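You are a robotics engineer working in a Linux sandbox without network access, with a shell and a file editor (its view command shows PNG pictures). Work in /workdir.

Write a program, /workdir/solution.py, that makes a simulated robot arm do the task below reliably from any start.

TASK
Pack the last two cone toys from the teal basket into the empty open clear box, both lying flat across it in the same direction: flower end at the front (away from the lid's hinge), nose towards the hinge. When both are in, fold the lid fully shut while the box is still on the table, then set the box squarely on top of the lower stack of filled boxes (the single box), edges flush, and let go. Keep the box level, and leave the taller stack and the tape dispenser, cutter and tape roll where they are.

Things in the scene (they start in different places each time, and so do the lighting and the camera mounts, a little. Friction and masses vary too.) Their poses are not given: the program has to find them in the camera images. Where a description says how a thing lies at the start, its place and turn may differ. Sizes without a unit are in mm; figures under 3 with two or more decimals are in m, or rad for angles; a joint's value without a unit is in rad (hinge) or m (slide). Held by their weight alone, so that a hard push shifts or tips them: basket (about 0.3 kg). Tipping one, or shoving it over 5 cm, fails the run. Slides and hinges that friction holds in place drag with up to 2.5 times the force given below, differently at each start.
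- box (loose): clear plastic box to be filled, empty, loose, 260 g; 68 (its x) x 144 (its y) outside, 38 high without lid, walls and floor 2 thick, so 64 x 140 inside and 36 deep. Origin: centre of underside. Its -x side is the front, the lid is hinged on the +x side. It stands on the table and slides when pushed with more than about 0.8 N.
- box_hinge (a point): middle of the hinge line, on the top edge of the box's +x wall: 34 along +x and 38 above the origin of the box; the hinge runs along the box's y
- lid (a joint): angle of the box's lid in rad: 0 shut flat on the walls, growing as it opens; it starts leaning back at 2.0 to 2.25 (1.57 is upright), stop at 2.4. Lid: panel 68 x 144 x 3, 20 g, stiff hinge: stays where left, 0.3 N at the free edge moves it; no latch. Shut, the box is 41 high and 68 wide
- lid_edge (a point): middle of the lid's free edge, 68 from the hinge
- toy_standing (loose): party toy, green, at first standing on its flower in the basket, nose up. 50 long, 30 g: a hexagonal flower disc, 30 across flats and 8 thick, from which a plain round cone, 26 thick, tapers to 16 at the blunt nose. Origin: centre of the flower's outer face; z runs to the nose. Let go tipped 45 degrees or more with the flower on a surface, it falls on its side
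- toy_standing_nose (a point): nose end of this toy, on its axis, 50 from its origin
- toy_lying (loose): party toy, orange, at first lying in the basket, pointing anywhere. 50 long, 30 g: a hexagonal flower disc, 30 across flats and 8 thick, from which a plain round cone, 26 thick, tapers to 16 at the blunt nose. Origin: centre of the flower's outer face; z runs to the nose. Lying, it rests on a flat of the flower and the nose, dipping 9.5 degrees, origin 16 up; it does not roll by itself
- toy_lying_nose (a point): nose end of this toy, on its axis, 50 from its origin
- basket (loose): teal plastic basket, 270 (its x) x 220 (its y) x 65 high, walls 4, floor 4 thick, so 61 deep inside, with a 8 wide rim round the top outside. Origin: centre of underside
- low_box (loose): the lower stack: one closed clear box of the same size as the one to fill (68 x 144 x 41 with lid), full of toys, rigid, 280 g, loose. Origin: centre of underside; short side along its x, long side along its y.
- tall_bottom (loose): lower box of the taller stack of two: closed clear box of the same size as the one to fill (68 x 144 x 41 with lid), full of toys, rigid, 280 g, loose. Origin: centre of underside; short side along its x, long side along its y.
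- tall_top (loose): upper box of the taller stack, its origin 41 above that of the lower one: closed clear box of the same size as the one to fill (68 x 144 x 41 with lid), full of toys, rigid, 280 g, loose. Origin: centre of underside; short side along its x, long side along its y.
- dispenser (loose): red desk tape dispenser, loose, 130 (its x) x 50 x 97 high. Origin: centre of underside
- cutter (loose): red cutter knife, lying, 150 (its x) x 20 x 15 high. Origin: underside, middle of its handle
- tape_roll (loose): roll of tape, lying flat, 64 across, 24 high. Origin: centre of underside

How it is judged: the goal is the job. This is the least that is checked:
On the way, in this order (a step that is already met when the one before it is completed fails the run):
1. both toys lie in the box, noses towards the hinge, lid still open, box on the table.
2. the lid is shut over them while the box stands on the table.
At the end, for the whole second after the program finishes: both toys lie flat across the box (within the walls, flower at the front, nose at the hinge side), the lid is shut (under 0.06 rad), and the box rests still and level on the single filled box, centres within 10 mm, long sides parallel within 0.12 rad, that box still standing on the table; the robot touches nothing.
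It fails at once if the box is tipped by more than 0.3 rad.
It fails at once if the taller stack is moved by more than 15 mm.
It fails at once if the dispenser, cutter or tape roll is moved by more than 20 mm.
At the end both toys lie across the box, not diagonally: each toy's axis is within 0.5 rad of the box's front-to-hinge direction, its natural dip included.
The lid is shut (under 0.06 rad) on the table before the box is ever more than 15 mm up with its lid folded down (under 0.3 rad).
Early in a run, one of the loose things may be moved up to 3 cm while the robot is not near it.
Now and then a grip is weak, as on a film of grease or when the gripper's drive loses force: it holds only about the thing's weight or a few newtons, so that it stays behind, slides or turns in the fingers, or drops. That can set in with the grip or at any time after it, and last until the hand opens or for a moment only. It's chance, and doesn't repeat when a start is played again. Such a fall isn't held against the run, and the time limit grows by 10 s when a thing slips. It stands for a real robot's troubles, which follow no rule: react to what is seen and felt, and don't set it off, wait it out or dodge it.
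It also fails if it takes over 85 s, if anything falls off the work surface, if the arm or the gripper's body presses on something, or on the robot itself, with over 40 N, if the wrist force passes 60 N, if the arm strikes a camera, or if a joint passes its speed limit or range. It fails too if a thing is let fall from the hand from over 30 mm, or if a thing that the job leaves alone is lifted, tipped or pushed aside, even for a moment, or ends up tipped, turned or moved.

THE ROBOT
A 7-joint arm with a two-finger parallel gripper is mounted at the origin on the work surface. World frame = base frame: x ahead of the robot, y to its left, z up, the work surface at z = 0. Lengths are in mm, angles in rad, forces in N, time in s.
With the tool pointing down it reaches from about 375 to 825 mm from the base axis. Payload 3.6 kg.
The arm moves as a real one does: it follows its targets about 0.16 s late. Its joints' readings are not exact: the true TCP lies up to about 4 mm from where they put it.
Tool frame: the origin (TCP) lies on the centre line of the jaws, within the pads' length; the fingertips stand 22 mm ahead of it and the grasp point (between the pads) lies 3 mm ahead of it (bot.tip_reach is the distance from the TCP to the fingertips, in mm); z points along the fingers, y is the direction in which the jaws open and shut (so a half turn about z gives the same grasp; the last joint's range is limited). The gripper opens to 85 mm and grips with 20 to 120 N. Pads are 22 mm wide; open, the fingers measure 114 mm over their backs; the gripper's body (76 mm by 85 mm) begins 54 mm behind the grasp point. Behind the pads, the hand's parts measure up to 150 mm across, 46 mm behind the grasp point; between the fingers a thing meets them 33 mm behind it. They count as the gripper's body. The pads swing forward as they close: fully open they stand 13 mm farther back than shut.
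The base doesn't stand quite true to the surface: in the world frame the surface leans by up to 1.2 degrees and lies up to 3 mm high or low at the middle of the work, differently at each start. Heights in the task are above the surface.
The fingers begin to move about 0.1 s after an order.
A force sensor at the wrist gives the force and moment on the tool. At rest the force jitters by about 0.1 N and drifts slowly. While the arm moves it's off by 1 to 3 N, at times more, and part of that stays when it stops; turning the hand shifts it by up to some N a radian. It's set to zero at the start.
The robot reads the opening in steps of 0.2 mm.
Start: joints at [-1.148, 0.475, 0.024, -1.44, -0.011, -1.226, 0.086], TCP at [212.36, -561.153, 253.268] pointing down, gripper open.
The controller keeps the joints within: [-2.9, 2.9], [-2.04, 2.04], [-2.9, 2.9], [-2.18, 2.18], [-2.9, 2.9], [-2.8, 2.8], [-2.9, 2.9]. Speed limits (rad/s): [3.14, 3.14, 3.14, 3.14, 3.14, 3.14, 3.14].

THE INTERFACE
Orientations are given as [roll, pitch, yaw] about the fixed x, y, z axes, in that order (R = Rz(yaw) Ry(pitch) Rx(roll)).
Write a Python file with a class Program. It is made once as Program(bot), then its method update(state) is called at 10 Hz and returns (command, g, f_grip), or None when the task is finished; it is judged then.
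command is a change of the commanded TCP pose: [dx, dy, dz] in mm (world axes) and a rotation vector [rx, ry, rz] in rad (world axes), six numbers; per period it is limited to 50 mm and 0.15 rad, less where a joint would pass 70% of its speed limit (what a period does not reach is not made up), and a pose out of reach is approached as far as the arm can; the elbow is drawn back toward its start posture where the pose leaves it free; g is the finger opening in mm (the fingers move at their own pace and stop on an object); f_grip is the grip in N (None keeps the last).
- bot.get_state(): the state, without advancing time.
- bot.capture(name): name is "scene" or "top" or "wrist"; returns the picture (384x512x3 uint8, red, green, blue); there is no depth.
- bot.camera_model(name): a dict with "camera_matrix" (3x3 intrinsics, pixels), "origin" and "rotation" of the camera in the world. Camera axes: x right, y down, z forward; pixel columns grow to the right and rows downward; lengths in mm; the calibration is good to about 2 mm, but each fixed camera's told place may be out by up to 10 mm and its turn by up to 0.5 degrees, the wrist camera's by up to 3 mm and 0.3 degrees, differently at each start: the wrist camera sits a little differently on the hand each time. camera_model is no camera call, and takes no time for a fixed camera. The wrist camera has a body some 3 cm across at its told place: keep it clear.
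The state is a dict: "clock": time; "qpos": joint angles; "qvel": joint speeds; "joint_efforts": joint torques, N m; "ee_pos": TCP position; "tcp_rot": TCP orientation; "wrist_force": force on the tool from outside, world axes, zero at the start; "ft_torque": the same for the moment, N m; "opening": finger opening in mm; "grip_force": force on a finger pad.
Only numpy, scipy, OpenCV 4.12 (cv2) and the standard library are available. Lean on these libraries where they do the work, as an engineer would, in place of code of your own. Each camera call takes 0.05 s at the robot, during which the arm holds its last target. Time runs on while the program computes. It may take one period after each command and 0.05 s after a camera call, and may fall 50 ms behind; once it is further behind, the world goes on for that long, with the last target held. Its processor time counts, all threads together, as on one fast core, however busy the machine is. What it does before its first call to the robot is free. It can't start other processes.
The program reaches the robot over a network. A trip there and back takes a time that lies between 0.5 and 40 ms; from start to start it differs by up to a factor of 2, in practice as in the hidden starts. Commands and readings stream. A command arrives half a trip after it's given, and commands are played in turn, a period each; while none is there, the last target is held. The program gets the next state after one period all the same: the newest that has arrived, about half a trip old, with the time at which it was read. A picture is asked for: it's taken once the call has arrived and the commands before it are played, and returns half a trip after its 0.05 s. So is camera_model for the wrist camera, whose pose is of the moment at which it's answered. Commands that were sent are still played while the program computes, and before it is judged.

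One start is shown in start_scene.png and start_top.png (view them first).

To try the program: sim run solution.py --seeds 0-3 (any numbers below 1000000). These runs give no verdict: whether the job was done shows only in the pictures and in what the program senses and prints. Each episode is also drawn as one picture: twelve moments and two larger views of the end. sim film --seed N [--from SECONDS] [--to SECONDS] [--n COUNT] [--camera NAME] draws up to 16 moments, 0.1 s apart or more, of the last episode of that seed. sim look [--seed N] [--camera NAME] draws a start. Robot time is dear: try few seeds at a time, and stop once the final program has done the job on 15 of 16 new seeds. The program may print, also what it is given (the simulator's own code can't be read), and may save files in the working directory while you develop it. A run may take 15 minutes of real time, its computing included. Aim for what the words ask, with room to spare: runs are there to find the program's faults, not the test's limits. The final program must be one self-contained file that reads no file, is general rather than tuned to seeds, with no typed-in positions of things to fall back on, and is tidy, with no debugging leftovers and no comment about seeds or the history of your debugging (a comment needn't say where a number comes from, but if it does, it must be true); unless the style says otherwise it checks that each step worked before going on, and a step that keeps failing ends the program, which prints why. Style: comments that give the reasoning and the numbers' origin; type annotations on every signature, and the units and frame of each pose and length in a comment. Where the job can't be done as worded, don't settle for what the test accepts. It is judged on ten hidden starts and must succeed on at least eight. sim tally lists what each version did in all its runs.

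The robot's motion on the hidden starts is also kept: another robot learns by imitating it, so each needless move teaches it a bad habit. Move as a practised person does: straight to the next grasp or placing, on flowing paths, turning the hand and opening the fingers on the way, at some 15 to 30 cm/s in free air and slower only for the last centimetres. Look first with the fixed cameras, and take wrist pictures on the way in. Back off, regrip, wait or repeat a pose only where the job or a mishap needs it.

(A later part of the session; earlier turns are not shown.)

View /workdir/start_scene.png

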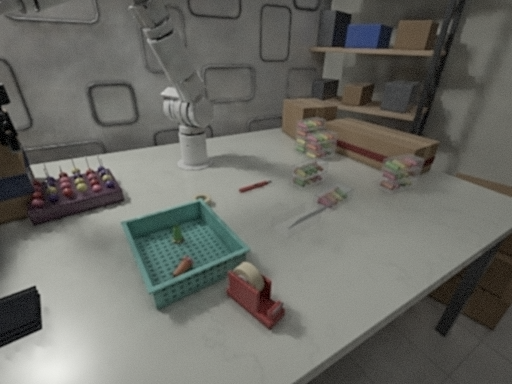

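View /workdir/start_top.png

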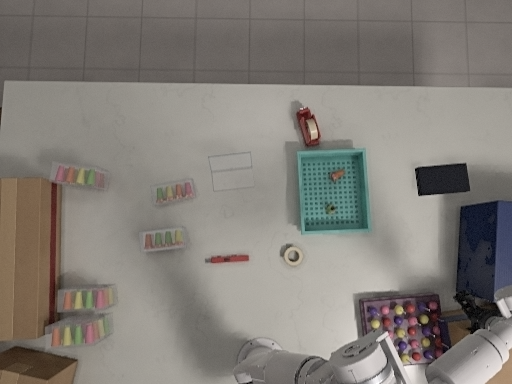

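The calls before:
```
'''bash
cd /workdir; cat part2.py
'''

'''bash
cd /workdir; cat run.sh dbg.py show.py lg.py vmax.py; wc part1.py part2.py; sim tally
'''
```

```text


# -------------------------------------------------------------------------------------- motion
# A hand pose is [x, y, z, yaw, pitch, roll]: the point where the shut fingertips would be (mm, world)
# and the hand's turn from pointing down (rad). The camera is on the side that yaw points to, and a
# positive pitch leans the hand's body to that side. Yaw is not wrapped: it follows the last joint.
def hand_pose(tips: Array, yaw: float, pitch: float = 0.0, roll: float = 0.0) -> Array:
    """A hand pose from its parts."""
    return np.r_[tips, yaw, pitch, roll]


def hand_axes(pose: Array) -> Array:
    """The tool frame's axes (world) at a hand pose."""
    return Rotation.from_euler("xyz", [np.pi + pose[5], pose[4], pose[3]]).as_matrix()


def from_tool(pose: Array, points: Array) -> Array:
    """Tool frame points -> world (mm), with the hand at `pose`."""
    return pose[:3] + (points - up(TIP_REACH)) @ hand_axes(pose).T


def to_tool(pose: Array, points: Array) -> Array:
    """World points -> tool frame (mm), with the hand at `pose`."""
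    return (points - pose[:3]) @ hand_axes(pose) + up(TIP_REACH)


def raised(pose: Array, by: float) -> Array:
    """The hand pose `by` mm higher."""
    return pose + np.r_[up(by), np.zeros(3)]


def reachable_yaw(yaw: float, point: Array) -> float:
    """The hand's yaw nearest to `yaw` that the last joint allows over a world point."""
    centred = np.arctan2(point[1], point[0]) + 0.09  # the arm's sideways offset adds 0.09 rad
    return centred + float(np.clip(wrap(yaw - centred), -YAW_RANGE, YAW_RANGE))


def wrist_span(pose: Array) -> float:
    """The distance (mm) from shoulder to wrist at a hand pose."""
    return float(np.linalg.norm(from_tool(pose, up(-WRIST_TO_TCP)) - up(SHOULDER_HEIGHT)))


def reach_left(pose: Array) -> float:
    """How far (mm) the wrist is from being too near to the shoulder, or too far from it, at a hand pose."""
    span = wrist_span(pose)
    return min(span - WRIST_SPAN[0], WRIST_SPAN[1] - span)


def free_path(start: Array, end: Array) -> Array:
    """Hand poses along a straight line, bowed away from the base only if the elbow would fold too far."""
    line, shares = np.linspace(start, end, 13)[1:], np.linspace(0, 1, 13)[1:, None]
    outward = np.r_[(start + end)[:2] / np.linalg.norm((start + end)[:2]), np.zeros(4)]
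    least = min(wrist_span(start), wrist_span(end), WRIST_SPAN[0] + 45) - 3
    for bow in range(0, 81, 10):
        path = line + bow * 4 * shares * (1 - shares) * outward
        if min(map(wrist_span, path)) >= least:
            break
    return path


@lru_cache(maxsize=None)
def hand_points(opening: float) -> Array:
    """Points (mm, tool frame) spread over the hand, for measuring clearances."""
    share = np.linspace(0, 1, 5)[:, None, None, None]
    points = [(part[:, None] * share + part * (1 - share)).reshape(-1, 3) for part in hand_parts(opening)]
    return np.unique(np.vstack(points).round(), axis=0)


def clearance(points: Array, blocks: Sequence[Block]) -> float:
    """The least distance (mm) from world points to any of the obstacles."""
    return min((block.distance(points) for block in blocks), default=np.inf)


class Motion:
    """The hand's target as a sum of smooth strokes. They may overlap, which rounds the corners."""

    def __init__(self, pose: Array) -> None:
        self.stop(pose)

    def stop(self, pose: Array) -> None:
        """Drop all strokes and hold a hand pose."""
        self.goal = pose.copy()
        self.strokes: list[list[Array]] = []  # for each stroke and coming period, what is then left of it

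    def add(self, path: Array, speed: float = FAST, least: float = 0.3) -> float:
        """Start a stroke from the present goal to a hand pose, or through several; returns its duration (s)."""
        path = np.vstack([self.goal, path])
        legs = np.diff(path, axis=0)
        lengths, turns = np.linalg.norm(legs[:, :3], axis=1), np.linalg.norm(legs[:, 3:], axis=1)
        # The last joint makes up the base's swing, and near the base a lean turns it by up to twice the lean.
        swing = np.diff(np.arctan2(path[:, 1], path[:, 0]))
        joint = np.sum(np.abs(legs[:, 3] - swing) + 2.0 * np.abs(legs[:, 4:]).sum(axis=1))
        cruise = max(lengths.sum() / speed, turns.sum() / TURN_RATE, joint / JOINT_RATE)
        duration = max(cruise + min(cruise, RAMP), np.sqrt(2 * np.pi * lengths.sum() / ACCELERATION), least)
        count = int(np.ceil(duration / PERIOD - 0.2))
        # The speed rises and falls on half a cosine wave.
        times = np.arange(count) + 0.5
        speeds = 1 - np.cos(np.pi * np.minimum(np.minimum(times, count - times) / min(count / 2, RAMP / PERIOD), 1))
        marks = np.r_[0.0, np.cumsum(lengths + 100 * turns + 1e-6)]
        poses = np.column_stack([np.interp(np.cumsum(speeds) / speeds.sum() * marks[-1], marks, part) for part in path.T])
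        self.goal = path[-1]
        self.strokes.append(list(self.goal - poses))
        return count * PERIOD

    def remaining(self) -> float:
        """Time (s) until the last stroke ends."""
        return max(map(len, self.strokes), default=0) * PERIOD

    def advance(self) -> Array:
        """The hand pose to aim at in the coming period."""
        left = sum(stroke.pop(0) for stroke in self.strokes)
        self.strokes = [stroke for stroke in self.strokes if stroke]
        return self.goal - left


class Mishap(Exception):
    """A step went wrong in a way that another attempt can mend."""


class Failure(Exception):
    """The job cannot go on."""


class Arm:
    """The robot's basic skills: moving, feeling, gripping and taking pictures."""

    def __init__(self, bot: Any) -> None:
        self.bot, self.state = bot, bot.get_state()
        self.sent = hand_pose(START_TCP - up(TIP_REACH), START_YAW)  # the controller's target
        self.motion = Motion(self.sent)
        self.opening, self.grip_force = 85.0, TOY_GRIP
        self.least_opening = -np.inf  # mm; below it, what was held has gone
        self.limited = False  # a joint met a limit, so the controller's target may differ from `sent`
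        # The wrist camera's mount (tool frame), read once so that later pictures need no second call.
        camera, pose = bot.camera_model("wrist"), self.pose()
        self.matrix = np.asarray(camera["camera_matrix"])
        self.mount = to_tool(pose, camera["origin"])
        self.mount_axes = hand_axes(pose).T @ Rotation.from_euler("xyz", camera["rotation"]).as_matrix()

    def pose(self, state: Optional[dict] = None) -> Array:
        """The measured hand pose."""
        state = state or self.state
        roll, pitch, yaw = state["tcp_rot"]
        tips = state["ee_pos"] + Rotation.from_euler("xyz", state["tcp_rot"]).apply(up(TIP_REACH))
        return hand_pose(tips, self.sent[3] + wrap(yaw - self.sent[3]), pitch, wrap(roll - np.pi))

    def command(self) -> tuple[Array, float, float]:
        """This period's order to the robot."""
        step = self.motion.advance() - self.sent
        step /= max(1.0, np.linalg.norm(step[:3]) / 40, np.linalg.norm(step[3:]) / 0.145)  # the rest follows later
        before, self.sent = self.sent, self.sent + step
        shift = from_tool(self.sent, np.zeros(3)) - from_tool(before, np.zeros(3))
        turn = Rotation.from_matrix(hand_axes(self.sent) @ hand_axes(before).T).as_rotvec()
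        return np.r_[shift, turn], self.opening, self.grip_force

    def look(self) -> tuple[View, Array]:
        """A wrist picture with the fingers masked, and the hand pose at the moment it was taken."""
        before = self.bot.get_state()
        image = self.bot.capture("wrist")
        after = self.bot.get_state()
        # The picture is of the start of the call's 0.05 s; `after` is of its end.
        share = np.clip(1 - 0.05 / max(after["clock"] - before["clock"], 0.05), 0, 1)
        pose = (1 - share) * self.pose(before) + share * self.pose(after)
        view = View(image, self.matrix, from_tool(pose, self.mount), hand_axes(pose) @ self.mount_axes)
        view.hidden[PALM_ROW:] = True
        for part in hand_parts(before["opening"])[:-1]:
            view.hide(from_tool(pose, part), 3)
        return view, pose

    def look_from(self, name: str) -> View:
        """A fixed camera's picture."""
        camera = self.bot.camera_model(name)
        return View(self.bot.capture(name), np.asarray(camera["camera_matrix"]), np.asarray(camera["origin"]),
                    Rotation.from_euler("xyz", camera["rotation"]).as_matrix())

    def tick(self) -> Steps:
        """Let a period pass, watching the grip."""
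        yield
        joints = np.abs(self.state["qpos"])
        self.limited |= bool(np.abs(self.state["qvel"]).max() > 2.1 or joints[3] > 2.16 or joints[6] > 2.88)
        if self.state["opening"] < self.least_opening:
            self.least_opening = -np.inf
            raise Mishap("the load slipped out of the fingers")

    def wait(self, seconds: float) -> Steps:
        """Let some time pass while the strokes go on."""
        for _ in range(round(seconds / PERIOD)):
            yield from self.tick()

    def flow(self, left: float = 0.0) -> Steps:
        """Go on until only `left` seconds of the strokes remain."""
        yield from self.wait(self.motion.remaining() - left)

    def arrive(self) -> Steps:
        """Finish the strokes and let the arm catch up. Stops and returns True if something is met."""
        unloaded, late = self.state["wrist_force"], 0
        for _ in range(round(self.motion.remaining() / PERIOD) + 14):
            yield from self.tick()
            if np.linalg.norm(self.state["wrist_force"] - unloaded) > 8.0:  # N; moving alone gives up to 3
                self.motion.stop(raised(self.pose(), 1.0))
                return True
            if not self.motion.remaining():
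                error = self.motion.goal - self.pose()
                if np.linalg.norm(error[:3]) < 2.0 and np.linalg.norm(error[3:]) < 0.03:
                    self.limited = False
                    return False
                late += 1
                if late == 6:  # at rest elsewhere: the controller dropped part of an order, so give it again
                    self.sent = self.pose()
        self.sent = self.pose()
        self.motion.stop(self.sent)
        return False

    def feel_down(self, depth: float) -> Steps:
        """Creep down at most `depth` mm; returns the hand pose at which something was met, or None."""
        forces = [self.state["wrist_force"][2]]
        for _ in range(round(depth / (CREEP * PERIOD))):
            self.motion.stop(raised(self.motion.goal, -CREEP * PERIOD))
            yield from self.tick()
            forces.append(self.state["wrist_force"][2])
            if forces[-1] - min(forces) > 4.5:  # more than the box's weight (3.3 N) or the lid's drag (0.9 N)
                self.motion.stop(self.pose())
                return self.pose()
        return None

    def grip(self, force: float, least: float, most: float) -> Steps:
        """Close on a thing that should be `least` to `most` mm wide, and from then on watch the grip."""
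        self.opening, self.grip_force = 0.0, force
        yield from self.wait(0.2)  # the fingers start 0.1 s late
        for _ in range(12):
            before = self.state["opening"]
            yield from self.tick()
            if before - self.state["opening"] < 1.0 and self.state["opening"] < most:
                break
        if not least < self.state["opening"] < most:
            raise Mishap(f"the fingers closed to {self.state['opening']:.0f} mm")
        self.least_opening = least

    def release(self, opening: float) -> Steps:
        """Open to `opening` mm, and wait until the pads are off the load."""
        held, self.least_opening, self.opening = self.state["opening"], -np.inf, opening
        for _ in range(6):
            yield from self.tick()
            if self.state["opening"] > min(held + 6, opening - 2):
                break

    def rise(self, height: float) -> Steps:
        """Start straight up to `height` (mm, world); returns when the hand is clear to move sideways."""
        if height > self.motion.goal[2] + 5:
            yield from self.wait(0.55 * self.motion.add(raised(self.motion.goal, height - self.motion.goal[2])))


# ----------------------------------------------------------------------------------------- job
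class Program:
    """The job, written as one generator that `update` runs a period at a time."""

    def __init__(self, bot: Any) -> None:
        cv2.setNumThreads(1)  # the time of all threads counts
        self.arm = Arm(bot)
        self.job = self.run()

    def update(self, state: dict) -> Optional[tuple[Array, float, float]]:
        """One control period: the next order, or None when the job is over."""
        self.arm.state = state
        try:
            next(self.job)
        except StopIteration:
            return None
        except Failure as why:
            print(f"Stopped at {state['clock']:.1f} s: {why}")
            return None
        return self.arm.command()

    def run(self) -> Steps:
        """The whole job. The lying toy goes first, which makes room to lay the other one down."""
        self.survey()
        for _ in range(2):
            for colour in ("orange", "green"):
                if not self.is_packed(self.toys[colour]):
                    yield from self.persist(f"pack the {colour} toy", lambda again: self.pack(colour, again))
        if not all(map(self.is_packed, self.toys.values())):
            raise Failure("packing one toy keeps disturbing the other")
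        yield from self.persist("shut the lid", self.shut_lid)
        yield from self.persist("stack the box", self.stack_box)
        print(f"Done at {self.arm.state['clock']:.1f} s")

    def persist(self, name: str, step: Callable[[bool], Steps]) -> Steps:
        """Run a step until it works; it is told whether it follows a mishap."""
        for attempt in range(ATTEMPTS):
            try:
                return (yield from step(attempt > 0))
            except Mishap as why:
                print(f"Trying to {name}, at {self.arm.state['clock']:.1f} s: {why}")
                self.arm.motion.stop(self.arm.sent)
        raise Failure(f"could not {name} in {ATTEMPTS} attempts")

    # ---- The scene ----
    def survey(self) -> None:
        """Find everything with the fixed cameras, good to about 10 mm."""
        for _ in range(ATTEMPTS):
            top = self.arm.look_from("top")
            self.basket, self.box = fit_basket(top, None), find_open_box(top)
            if not (self.basket and self.box):
                continue
            self.table = Surface(self.box.pos)
            rows, self.desk = find_things(top, self.basket)
            lying = find_toy(top, "orange", self.support, lambda p: self.basket.covers(p, BASKET_HALF))
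            standing = lying and find_toy(top, "olive", self.support, lambda p: (
                self.basket.covers(p, BASKET_HALF - 20) and np.linalg.norm(p - lying.middle) > 35))
< truncated lines 310-492 >
...5)
        yield from arm.wait(0.2)
        yield from arm.wait(arm.motion.add(raised(tipped, 15.0)) - 0.5)
        arm.motion.add(tipped, least=0.6)
        yield from arm.arrive()
        yield from arm.release(TOY_OPENING)
        middle = tipped[:3] + 13 * heading(tipped[3])
        self.toys[colour] = Toy(np.r_[middle[:2], toy.support() + TOY_AXIS_UP], wrap(tipped[3]), False)
        arm.motion.add(hand_pose(np.r_[middle[:2], toy.support() + 55], tipped[3]), least=0.8)

    def put_in_box(self, colour: str) -> Steps:
        """Carry the gripped lying toy to the box, lay it in and check it on the way out."""
        arm, grasp = self.arm, self.arm.pose()
        held = to_tool(grasp, self.toys[colour].middle) * [1, 0, 1]  # tool frame; the pads have centred it
        held_axis = hand_axes(grasp).T @ replace(self.toys[colour], yaw=grasp[3]).axis()
        other, = self.toys.keys() - {colour}
        second = self.box.covers(self.toys[other].middle, BOX_HALF)
        # Take the place away from the other toy: the far one while that is still in the basket.
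        taken = self.box.to_local(self.toys[other].middle)[1]
        slot = -np.sign(taken) * np.clip(55 - abs(taken), SLOT, 42)

        def placing() -> Array:
            pose = hand_pose(np.zeros(3), reachable_yaw(self.box.yaw, self.box.pos), np.clip(grasp[4], -0.2, 0.1))
            pose[:3] = self.box.to_world([0, slot, BOX_WALL + TOY_AXIS_UP + 2.0]) - from_tool(pose, held)
            return pose

        if second:
            self.resurvey(other)
        yield from self.travel(placing())
        view, pose = arm.look()
        yield from arm.tick()
        if not self.is_held(view, colour, from_tool(pose, held), hand_axes(pose) @ held_axis):
            yield from self.put_back(colour)
            raise Mishap("it shifted in the fingers")
        yield from self.see_open_box(view)
        pose = placing()
        yield from arm.wait(arm.motion.add(raised(pose, arm.motion.goal[2] - pose[2])) - 0.3)
        arm.motion.add(pose, speed=200.0)
        if (yield from arm.arrive()) and arm.pose()[2] > pose[2] + 8:
            yield from self.put_back(colour)
            raise Mishap("it met something on the way into the box")
        self.toys[colour] = Toy(from_tool(pose, held), self.box.yaw, False)
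        yield from arm.release(38.0)
        yield from arm.rise(self.box.pos[2] + TRAVEL_HEIGHT)
        arm.opening = TOY_OPENING
        yield from arm.flow(0.2)
        view, _ = arm.look()
        toy = self.see_toy(view, colour)
        if toy is None or not self.is_packed(toy):
            raise Mishap("it does not lie across the box")
        self.toys[colour] = toy
        yield from arm.tick()
        if second:  # the last look before the lid is touched
            box = fit_box(view, self.box, 6, (self.box.lid,)) or self.box
            self.box = replace(box, pos=np.r_[box.pos[:2], self.box.pos[2]])  # from so near, heights read 2 mm high
            self.toys[other] = self.see_toy(view, other) or self.toys[other]

    def is_held(self, view: View, colour: str, middle: Array, axis: Array) -> bool:
        """Whether the cone's colour is still seen where the gripped toy (middle and axis, world) should be."""
        cone = toy_parts(middle, axis)[1]
        expected, seen = view.region(cone, 0) & ~view.hidden, view.region(cone, 15) & view.mask(colour) & ~view.hidden
        DEBUG.append(('held',round(np.count_nonzero(expected & seen) / np.count_nonzero(expected | seen),2)))
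        return np.count_nonzero(expected & seen) > 0.45 * np.count_nonzero(expected | seen)  # normally over 0.7

    def see_open_box(self, view: View) -> Steps:
        """Refine the open box from a wrist view, looking once more if that one does not do."""
        for _ in range(2):
            box = fit_box(view, replace(self.box, pos=np.r_[self.box.pos[:2], self.table.height(self.box.pos)]),
                          45, (2.02, 2.12, 2.22))
            if box:
                self.box = box
                self.table.learn(box.pos)
                return
            yield from self.arm.arrive()
            view, _ = self.arm.look()
        raise Failure("the wrist camera cannot make out the open box")

    def put_back(self, colour: str) -> Steps:
        """Set a badly held toy down in the basket, where there is room to take it afresh."""
        arm = self.arm
        spots = [self.basket.to_world([x, 0, BASKET_WALL]) for x in (-45, 45)]
        spot = max(spots, key=lambda p: min(np.linalg.norm(p - toy.middle) for name, toy in self.toys.items()
                                            if name != colour))
        pose = hand_pose(spot + up(TIP_CLEARANCE + 22), arm.motion.goal[3])  # a turned toy hangs up to 20 mm lower
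        self.toys[colour] = Toy(spot + up(TOY_AXIS_UP), pose[3], False)
        yield from self.travel(pose)
        arm.motion.add(pose, speed=200.0)
        yield from arm.arrive()
        yield from arm.release(TOY_OPENING)

    def search(self, colour: str) -> Steps:
        """After a mishap, find the toy again: below the hand, with the fixed cameras, or from further off."""
        arm = self.arm
        yield from arm.release(TOY_OPENING)
        for place in (arm.motion.goal[:3], self.basket.pos, self.box.pos):
            yield from self.travel(hand_pose(place, reachable_yaw(arm.motion.goal[3], place)))
            yield from arm.arrive()
            for camera in ("wrist", "top", "scene"):
                view = arm.look()[0] if camera == "wrist" else arm.look_from(camera)
                toy = self.see_toy(view, colour)
                if toy:
                    self.toys[colour] = toy
                    if camera == "wrist":  # the fall may have pushed the box or its lid
                        self.box = fit_box(view, self.box, 12, (self.box.lid,)) or self.box
                    return
        raise Failure(f"the {colour} toy is nowhere to be seen")

    # ---- The lid and the box ----
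    def across(self, box: Thing) -> float:
        """The hand's yaw that puts the jaws across a box's short side."""
        return reachable_yaw(box.yaw + np.pi / 2, box.pos)

    def shut_lid(self, again: bool) -> Steps:
        """Sweep the lid shut with the far finger, the hand already turned for gripping the box."""
        arm = self.arm
        if again:
            yield from self.travel(hand_pose(self.box.pos, self.across(self.box)))
            yield from arm.arrive()
            self.box = fit_box(arm.look()[0], self.box, 30, np.arange(0.0, 2.4, 0.15).tolist()) or self.box
        box, arm.opening = self.box, TOY_OPENING

        def finger_at(x: float, z: float, y: float) -> Array:
            """The hand pose with the inner edge of the far fingertip here (mm, box frame)."""
            return hand_pose(box.to_world([x - TOY_OPENING / 2, y, z - tip_setback(TOY_OPENING)]), self.across(box))

        def on_lid(angle: float, radius: float) -> tuple[float, float]:
            """x and z (mm, box frame) of the lid's outer face, `radius` from the hinge."""
            thick = BOX_HEIGHT - WALL_TOP
            return (BOX_HALF[0] - radius * np.cos(angle) + thick * np.sin(angle),
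                    WALL_TOP + radius * np.sin(angle) + thick * np.cos(angle))

        # The hinge may take 0.75 N at the free edge and the box slides at about 1 N, so push far out.
        # Until the lid is nearly upright its edge rides on the pad, which rises a little faster and so
        # drags it the right way; after that the fingertip moves slightly inwards, holding the box down.
        edge_x, edge_z = on_lid(box.lid, LID_WIDTH)
        start = (edge_x + 9, edge_z - 12) if box.lid > np.pi / 2 else on_lid(box.lid + 0.2, 58.0)
        arc = [(on_lid(1.8, LID_WIDTH)[0], on_lid(1.8, LID_WIDTH)[1] - 7)] if box.lid > 1.8 else []
        arc += [on_lid(angle, 57 + 2 * angle) for angle in np.linspace(min(box.lid, np.pi / 2), 0.07, 12)]
        blocks = self.bystanders() + container(self.basket, BASKET_HALF, BASKET_RIM, BASKET_HEIGHT, box.pos)
        y = max((0.0, 20.0, -20.0, 40.0, -40.0), key=lambda side: min(10.0, *(clearance(
            from_tool(finger_at(*point, side), hand_points(TOY_OPENING)), blocks) for point in (start, arc[-1]))))

        yield from self.travel(finger_at(*start, y))
        yield from arm.wait(arm.motion.add(finger_at(*start, y)) - 0.1)
        arm.motion.add(np.array([finger_at(*point, y) for point in arc]), speed=140.0)
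        if (yield from arm.arrive()):
            seat = arm.pose()
        else:
            seat = yield from arm.feel_down(11.0)
        if seat is None or seat[2] - finger_at(0, BOX_HEIGHT, 0)[2] > 3.5:  # 0.06 rad
            raise Mishap("the lid did not seat on the walls")
        DEBUG.append(('seat',seat[2] - finger_at(0, BOX_HEIGHT, 0)[2]))
        self.box = Thing(box.pos + up(seat[2] - finger_at(0, BOX_HEIGHT, 0)[2]), box.yaw)

        # Up over its middle with the fingers opening, and see where the sweep has left it.
        arm.motion.add(raised(arm.motion.goal, 28.0))
        yield from arm.wait(0.2)
        arm.opening = 85.0
        arm.motion.add(hand_pose(np.r_[box.pos[:2], arm.motion.goal[2]], self.across(box)))
        yield from arm.flow(0.1)
        shut = fit_box(arm.look()[0], self.box, 27)
        if shut is None:
            raise Mishap("the box does not look shut")
        self.box = replace(shut, pos=np.r_[shut.pos[:2], self.box.pos[2]])

    def find_shut_box(self) -> Steps:
        """After a mishap, find the shut box under the hand: on the table or on the low box."""
        arm = self.arm
        yield from arm.release(85.0)
        yield from self.travel(hand_pose(self.box.pos, self.across(self.box)))
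        yield from arm.arrive()
        view, _ = arm.look()
        on_low = self.low.covers(self.box.pos, BOX_HALF + 15)
        for layer in (1, 0) if on_low else (0, 1):
            height = self.table.height(self.box.pos) + layer * BOX_HEIGHT
            for turn in (0.0, 0.3, -0.3):
                box = fit_box(view, Thing(np.r_[self.box.pos[:2], height], self.box.yaw + turn), 60)
                if box and abs(box.pos[2] - height) < 8 and np.linalg.norm(box.pos - self.low.pos) > 25:
                    self.box = box
                    return
        raise Failure("the box is not to be seen standing level")

    def is_stacked(self) -> bool:
        """Whether the box sits flush on the low one: half the 10 mm and 0.12 rad allowed."""
        offset = self.box.pos - self.low.pos - up(BOX_HEIGHT)
        return np.hypot(*offset[:2]) < 5 and abs(offset[2]) < 8 and abs(wrap(self.box.yaw - self.low.yaw)) < 0.06

    def carrying_height(self, start: Array, end: Array, load: Array) -> float:
        """The least hand height (mm, world) at which the hand and its load (tool frame points) pass everything."""
        blocks = self.bystanders()[1:] + container(self.basket, BASKET_HALF, BASKET_RIM, BASKET_HEIGHT, start[:3])
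        points = np.vstack([from_tool(pose, np.vstack([load, hand_points(68.0)])) - up(pose[2])
                            for pose in np.linspace(start, end, 12)])
        # Low, so that a dropped box lands upright. 18 mm also covers the top camera's error.
        heights = end[2] + np.arange(22.0, 100.0, 10.0)
        return next((height for height in heights if clearance(points + up(height), blocks) > 18), heights[-1])

    def stack_box(self, again: bool) -> Steps:
        """Grip the shut box, carry it over the low one, line the two up in one picture and set it down."""
        arm = self.arm
        if again:
            yield from self.find_shut_box()
            if self.is_stacked():
                return
        # The pads take only the top 17 mm, so just their thin ends come between the two stacks.
        pose = hand_pose(self.box.pos + up(BOX_HEIGHT - 17 - tip_setback(68.0)), self.across(self.box))
        yield from arm.wait(arm.motion.add(raised(pose, arm.motion.goal[2] - pose[2])) - 0.3)
        arm.motion.add(pose, speed=150.0, least=0.7)
        if (yield from arm.arrive()):
            raise Mishap("the fingers met something on the way down")
        yield from arm.grip(BOX_GRIP, 62.0, 73.0)
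        grasp = arm.pose()
        held = to_tool(grasp, self.box.pos) * [1, 0, 1]  # the box's origin, tool frame; the pads have centred it
        load = to_tool(grasp, self.box.to_world(along_bars(sides(rectangle(BOX_HALF, 0.0)), 8).reshape(-1, 3)))

        def carried(at: Array) -> Thing:
            return Thing(from_tool(at, held), at[3] - np.pi / 2)

        def setting_down(turn: float) -> Array:
            target = hand_pose(np.zeros(3), self.across(self.low) + turn)
            target[:3] = self.low.pos + up(BOX_HEIGHT) - from_tool(target, held)
            return target

        try:
            self.low.pos[2] = self.table.height(self.low.pos)
            pose, turn = setting_down(0.0), 0.0
            height = self.carrying_height(grasp, pose, load)
            yield from arm.rise(height)
            # The camera is over the carried box's end, so stop short: the low lid's end then shows beyond it.
            for short in (27.0, 55.0, 0.0):
                arm.motion.add(free_path(arm.motion.goal, np.r_[pose[:2] - short * heading(pose[3])[:2], height, pose[3:]]))
                yield from arm.flow()
                view, seen_at = arm.look()
                box = fit_box(view, carried(seen_at), 9) or carried(seen_at)
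                held, turn = to_tool(seen_at, box.pos), wrap(seen_at[3] - np.pi / 2 - box.yaw)
                for bar in box.to_world(lid_bars(0.0)):
                    view.hide(bar, 9)
                low = fit_box(view, self.low, 36)  # both lids are measured in one picture, so the camera's errors cancel
                if low and box.to_local(low.pos)[1] > 10:
                    break
            else:
                raise Failure("the low box is not to be seen under the carried one")
            self.low = low
            self.table.learn(low.pos)
            pose = setting_down(turn)
            yield from arm.wait(arm.motion.add(raised(pose, height - pose[2])) - 0.2)
            arm.motion.add(raised(pose, 4.0), speed=120.0, least=0.6)
            seat = arm.pose() if (yield from arm.arrive()) else (yield from arm.feel_down(14.0))
        finally:
            self.box = carried(arm.pose())
        if seat is None or seat[2] > pose[2] + 8:
            raise Failure("the box does not come to rest at the low box's height")
        DEBUG.append(('seat',seat[2]-pose[2]))
        yield from arm.release(80.0)
        yield from arm.wait(0.1)
        arm.motion.add(raised(arm.motion.goal, 60.0), speed=200.0)
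        yield from arm.arrive()
        self.box = fit_box(arm.look()[0], self.box, 12) or replace(self.box, pos=self.box.pos - up(BOX_HEIGHT))
        if not self.is_stacked():
            raise Mishap("it does not sit flush on the low box")
```

```text
#!/bin/bash
# usage: run.sh seeds [extra file]
cd /workdir; cat part1.py part2.py > dev.py; cat dev.py dbg.py $2 > devrun.py
sim run devrun.py --seeds $1 > o.txt; cat o.txt >> all.txt
python3 - <<'P'
import re,os
t=open('/workdir/o.txt').read()
for blk in re.split(r'(?=^seed \d+: )',t,flags=re.M):
    m=re.match(r'seed (\d+):',blk);k=re.search(r'REC (\S+)',blk)
    if m and k: os.rename(f'/workdir/data/r_{k[1]}.pkl',f'/workdir/data/r{m[1]}.pkl')
P
cat o.txt


import pickle, time, traceback
np.set_printoptions(suppress=True, linewidth=200, precision=2)
REC={'log':[],'views':[],'ev':[]}; ARM=[]
def _wrap(name):
    f=globals()[name]
    def g(view,*a,**k):
        n=len(DEBUG); t=time.process_time(); r=f(view,*a,**k)
        if hasattr(view,'idx'):
            import copy
            REC['views'][view.idx]['fits'].append((name,copy.deepcopy(r.__dict__) if hasattr(r,'__dict__') else r))
            print('   v%d %s %dms'%(view.idx,name,1000*(time.process_time()-t)), *( [np.round(x*1.0,2) for x in r.__dict__.values()] if hasattr(r,'__dict__') else [r]), str(DEBUG[n:]).replace('array','').replace(', dtype=float32','')); del DEBUG[n:]
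        return r
    globals()[name]=g
for _n in ('fit_box','find_toy','basket_floor'): _wrap(_n)
_look,_from=Arm.look,Arm.look_from
def _rec(self,v,name):
    v.idx=len(REC['views']); REC['views'].append(dict(im=v.image,K=v.matrix,o=v.origin,R=v.axes,hidden=v.hidden.copy(),t=self.state['clock'],fits=[],name=name,pose=self.pose(),opening=self.state['opening']))
def look(self):
    v,p=_look(self); _rec(self,v,'wrist'); print('%.1f look'%self.state['clock'],p); return v,p
def look_from(self,n):
    v=_from(self,n); _rec(self,v,n); return v
Arm.look,Arm.look_from=look,look_from
_P=Program
class Program(_P):
    def update(self,s):
        try: r=super().update(s)
        except Exception: print(traceback.format_exc()); r=None
        if DEBUG: print('   dbg %.1f'%s['clock'],str(DEBUG).replace('np.float64','')); DEBUG.clear()
        REC['log'].append(dict(s,sent=self.arm.sent.copy(),pose=self.arm.pose(s),g=self.arm.opening))
        if r is None:
            for n in('top','scene'): self.arm.look_from(n)
            k='%.0f_%.0f'%(REC['log'][0]['ee_pos'][0]*100,time.time()%1e5); print('REC',k)
            pickle.dump(REC,open('/workdir/data/r_%s.pkl'%k,'wb'))
        return r
from dev import *
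import pickle,sys
def poly(img,v,pts,c): cv2.polylines(img,[np.int32(np.clip(v.project(pts),-2000,2000)*16)],True,c,1,cv2.LINE_AA,4)
out=[]
for k in sys.argv[1].split(','):
  R=pickle.load(open(f'data/r{k}.pkl','rb'))
  sel=[int(x) for x in sys.argv[2].split(',')] if len(sys.argv)>2 else None
  for i,d in enumerate(R['views']):
    if (sel is None and d['name']!='wrist') or (sel and i not in sel and i-len(R['views']) not in sel): continue
    v=View(d['im'],d['K'],d['o'],d['R']); img=d['im'][...,::-1].copy()
    for n,f in d['fits']:
        if n=='fit_box' and f: x=Thing(**f); poly(img,v,x.to_world(lid_bars(x.lid)[:,0]),(0,0,255)); poly(img,v,x.to_world(rectangle(BOX_HALF,0)),(0,200,200))
        if n=='find_toy' and f:
            x=Toy(**f)
            for q in toy_parts(x.middle,x.axis()): poly(img,v,q[cv2.convexHull(v.project(q).astype('f4'),returnPoints=False)[:,0]],(255,0,0))
    out.append(cv2.putText(img,f"s{k} v{i} {d['t']:.1f}",(5,20),0,.7,(0,0,255),2))
out+=[out[0]*0]*(-len(out)%4)
cv2.imwrite('pics/a.png',np.vstack([np.hstack(out[r:r+4]) for r in range(0,len(out),4)]))
import pickle,sys,numpy as np
np.set_printoptions(suppress=True,linewidth=220,precision=1,floatmode='fixed')
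R=pickle.load(open(f'data/r{sys.argv[1]}.pkl','rb'));a,b=float(sys.argv[2]),float(sys.argv[3]);st=int(sys.argv[4]) if len(sys.argv)>4 else 1
for s in R['log'][::st]:
    if a<=s['clock']<=b: print('%.2f'%s['clock'],s['sent'][:3],s['pose'][:3],'%.2f %.2f %.2f|%.2f %.2f'%(*s['pose'][3:],*s['sent'][3:5]),'g%.0f %.1f %.1f'%(s['g'],s['opening'],s['grip_force']),s['wrist_force'],'q',' '.join('%.2f'%q for q in s['qpos']),'v%.1f'%abs(s['qvel']).max())
import pickle,sys,numpy as np
for k in sys.argv[1].split(','):
    L=pickle.load(open(f'data/r{k}.pkl','rb'))['log']
    print(k,'fast',[(round(s['clock'],1),int(abs(s['qvel']).argmax())+1,round(float(abs(s['qvel']).max()),2)) for s in L if abs(s['qvel']).max()>1.95],'q4 %.2f q7 %.2f'%(max(abs(s['qpos'][3]) for s in L),max(abs(s['qpos'][6]) for s in L)),'F',[(round(s['clock'],1),round(float(np.linalg.norm(s['wrist_force'])))) for s in L if np.linalg.norm(s['wrist_force'])>7])
  578  4165 31554 part1.py
  750  4744 40938 part2.py
 1328  8909 72492 total
version 1, probe0.py: 2 runs, on seeds 0-1; peak wrist force 0 N, highest fall 0 mm, largest shift of a thing to be left alone 0 mm
version 2, probe1.py: 1 runs, on seeds 0; peak wrist force 2 N, highest fall 0 mm, largest shift of a thing to be left alone 0 mm
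version 3, probe0.py: 16 runs, on seeds 2-17; peak wrist force 0 N, highest fall 0 mm, largest shift of a thing to be left alone 0 mm
version 4, probe2.py: 1 runs, on seeds 0; peak wrist force 24 N, highest fall 0 mm, largest shift of a thing to be left alone 0 mm
version 5, devrun.py: 1 runs, on seeds 0; peak wrist force 0 N, highest fall 0 mm, largest shift of a thing to be left alone 0 mm
version 6, devrun.py: 1 runs, on seeds 0; peak wrist force 17 N, highest fall 0 mm, largest shift of a thing to be left alone 0 mm
version 7, devrun.py: 4 runs, on seeds 0-3; peak wrist force 21 N, highest fall 1 mm, largest shift of a thing to be left alone 1 mm
version 8, devrun.py: 4 runs, on seeds 4-7; peak wrist force 15 N, highest fall 2 mm, largest shift of a thing to be left alone 0 mm
The program as it stands hasn't run.
```

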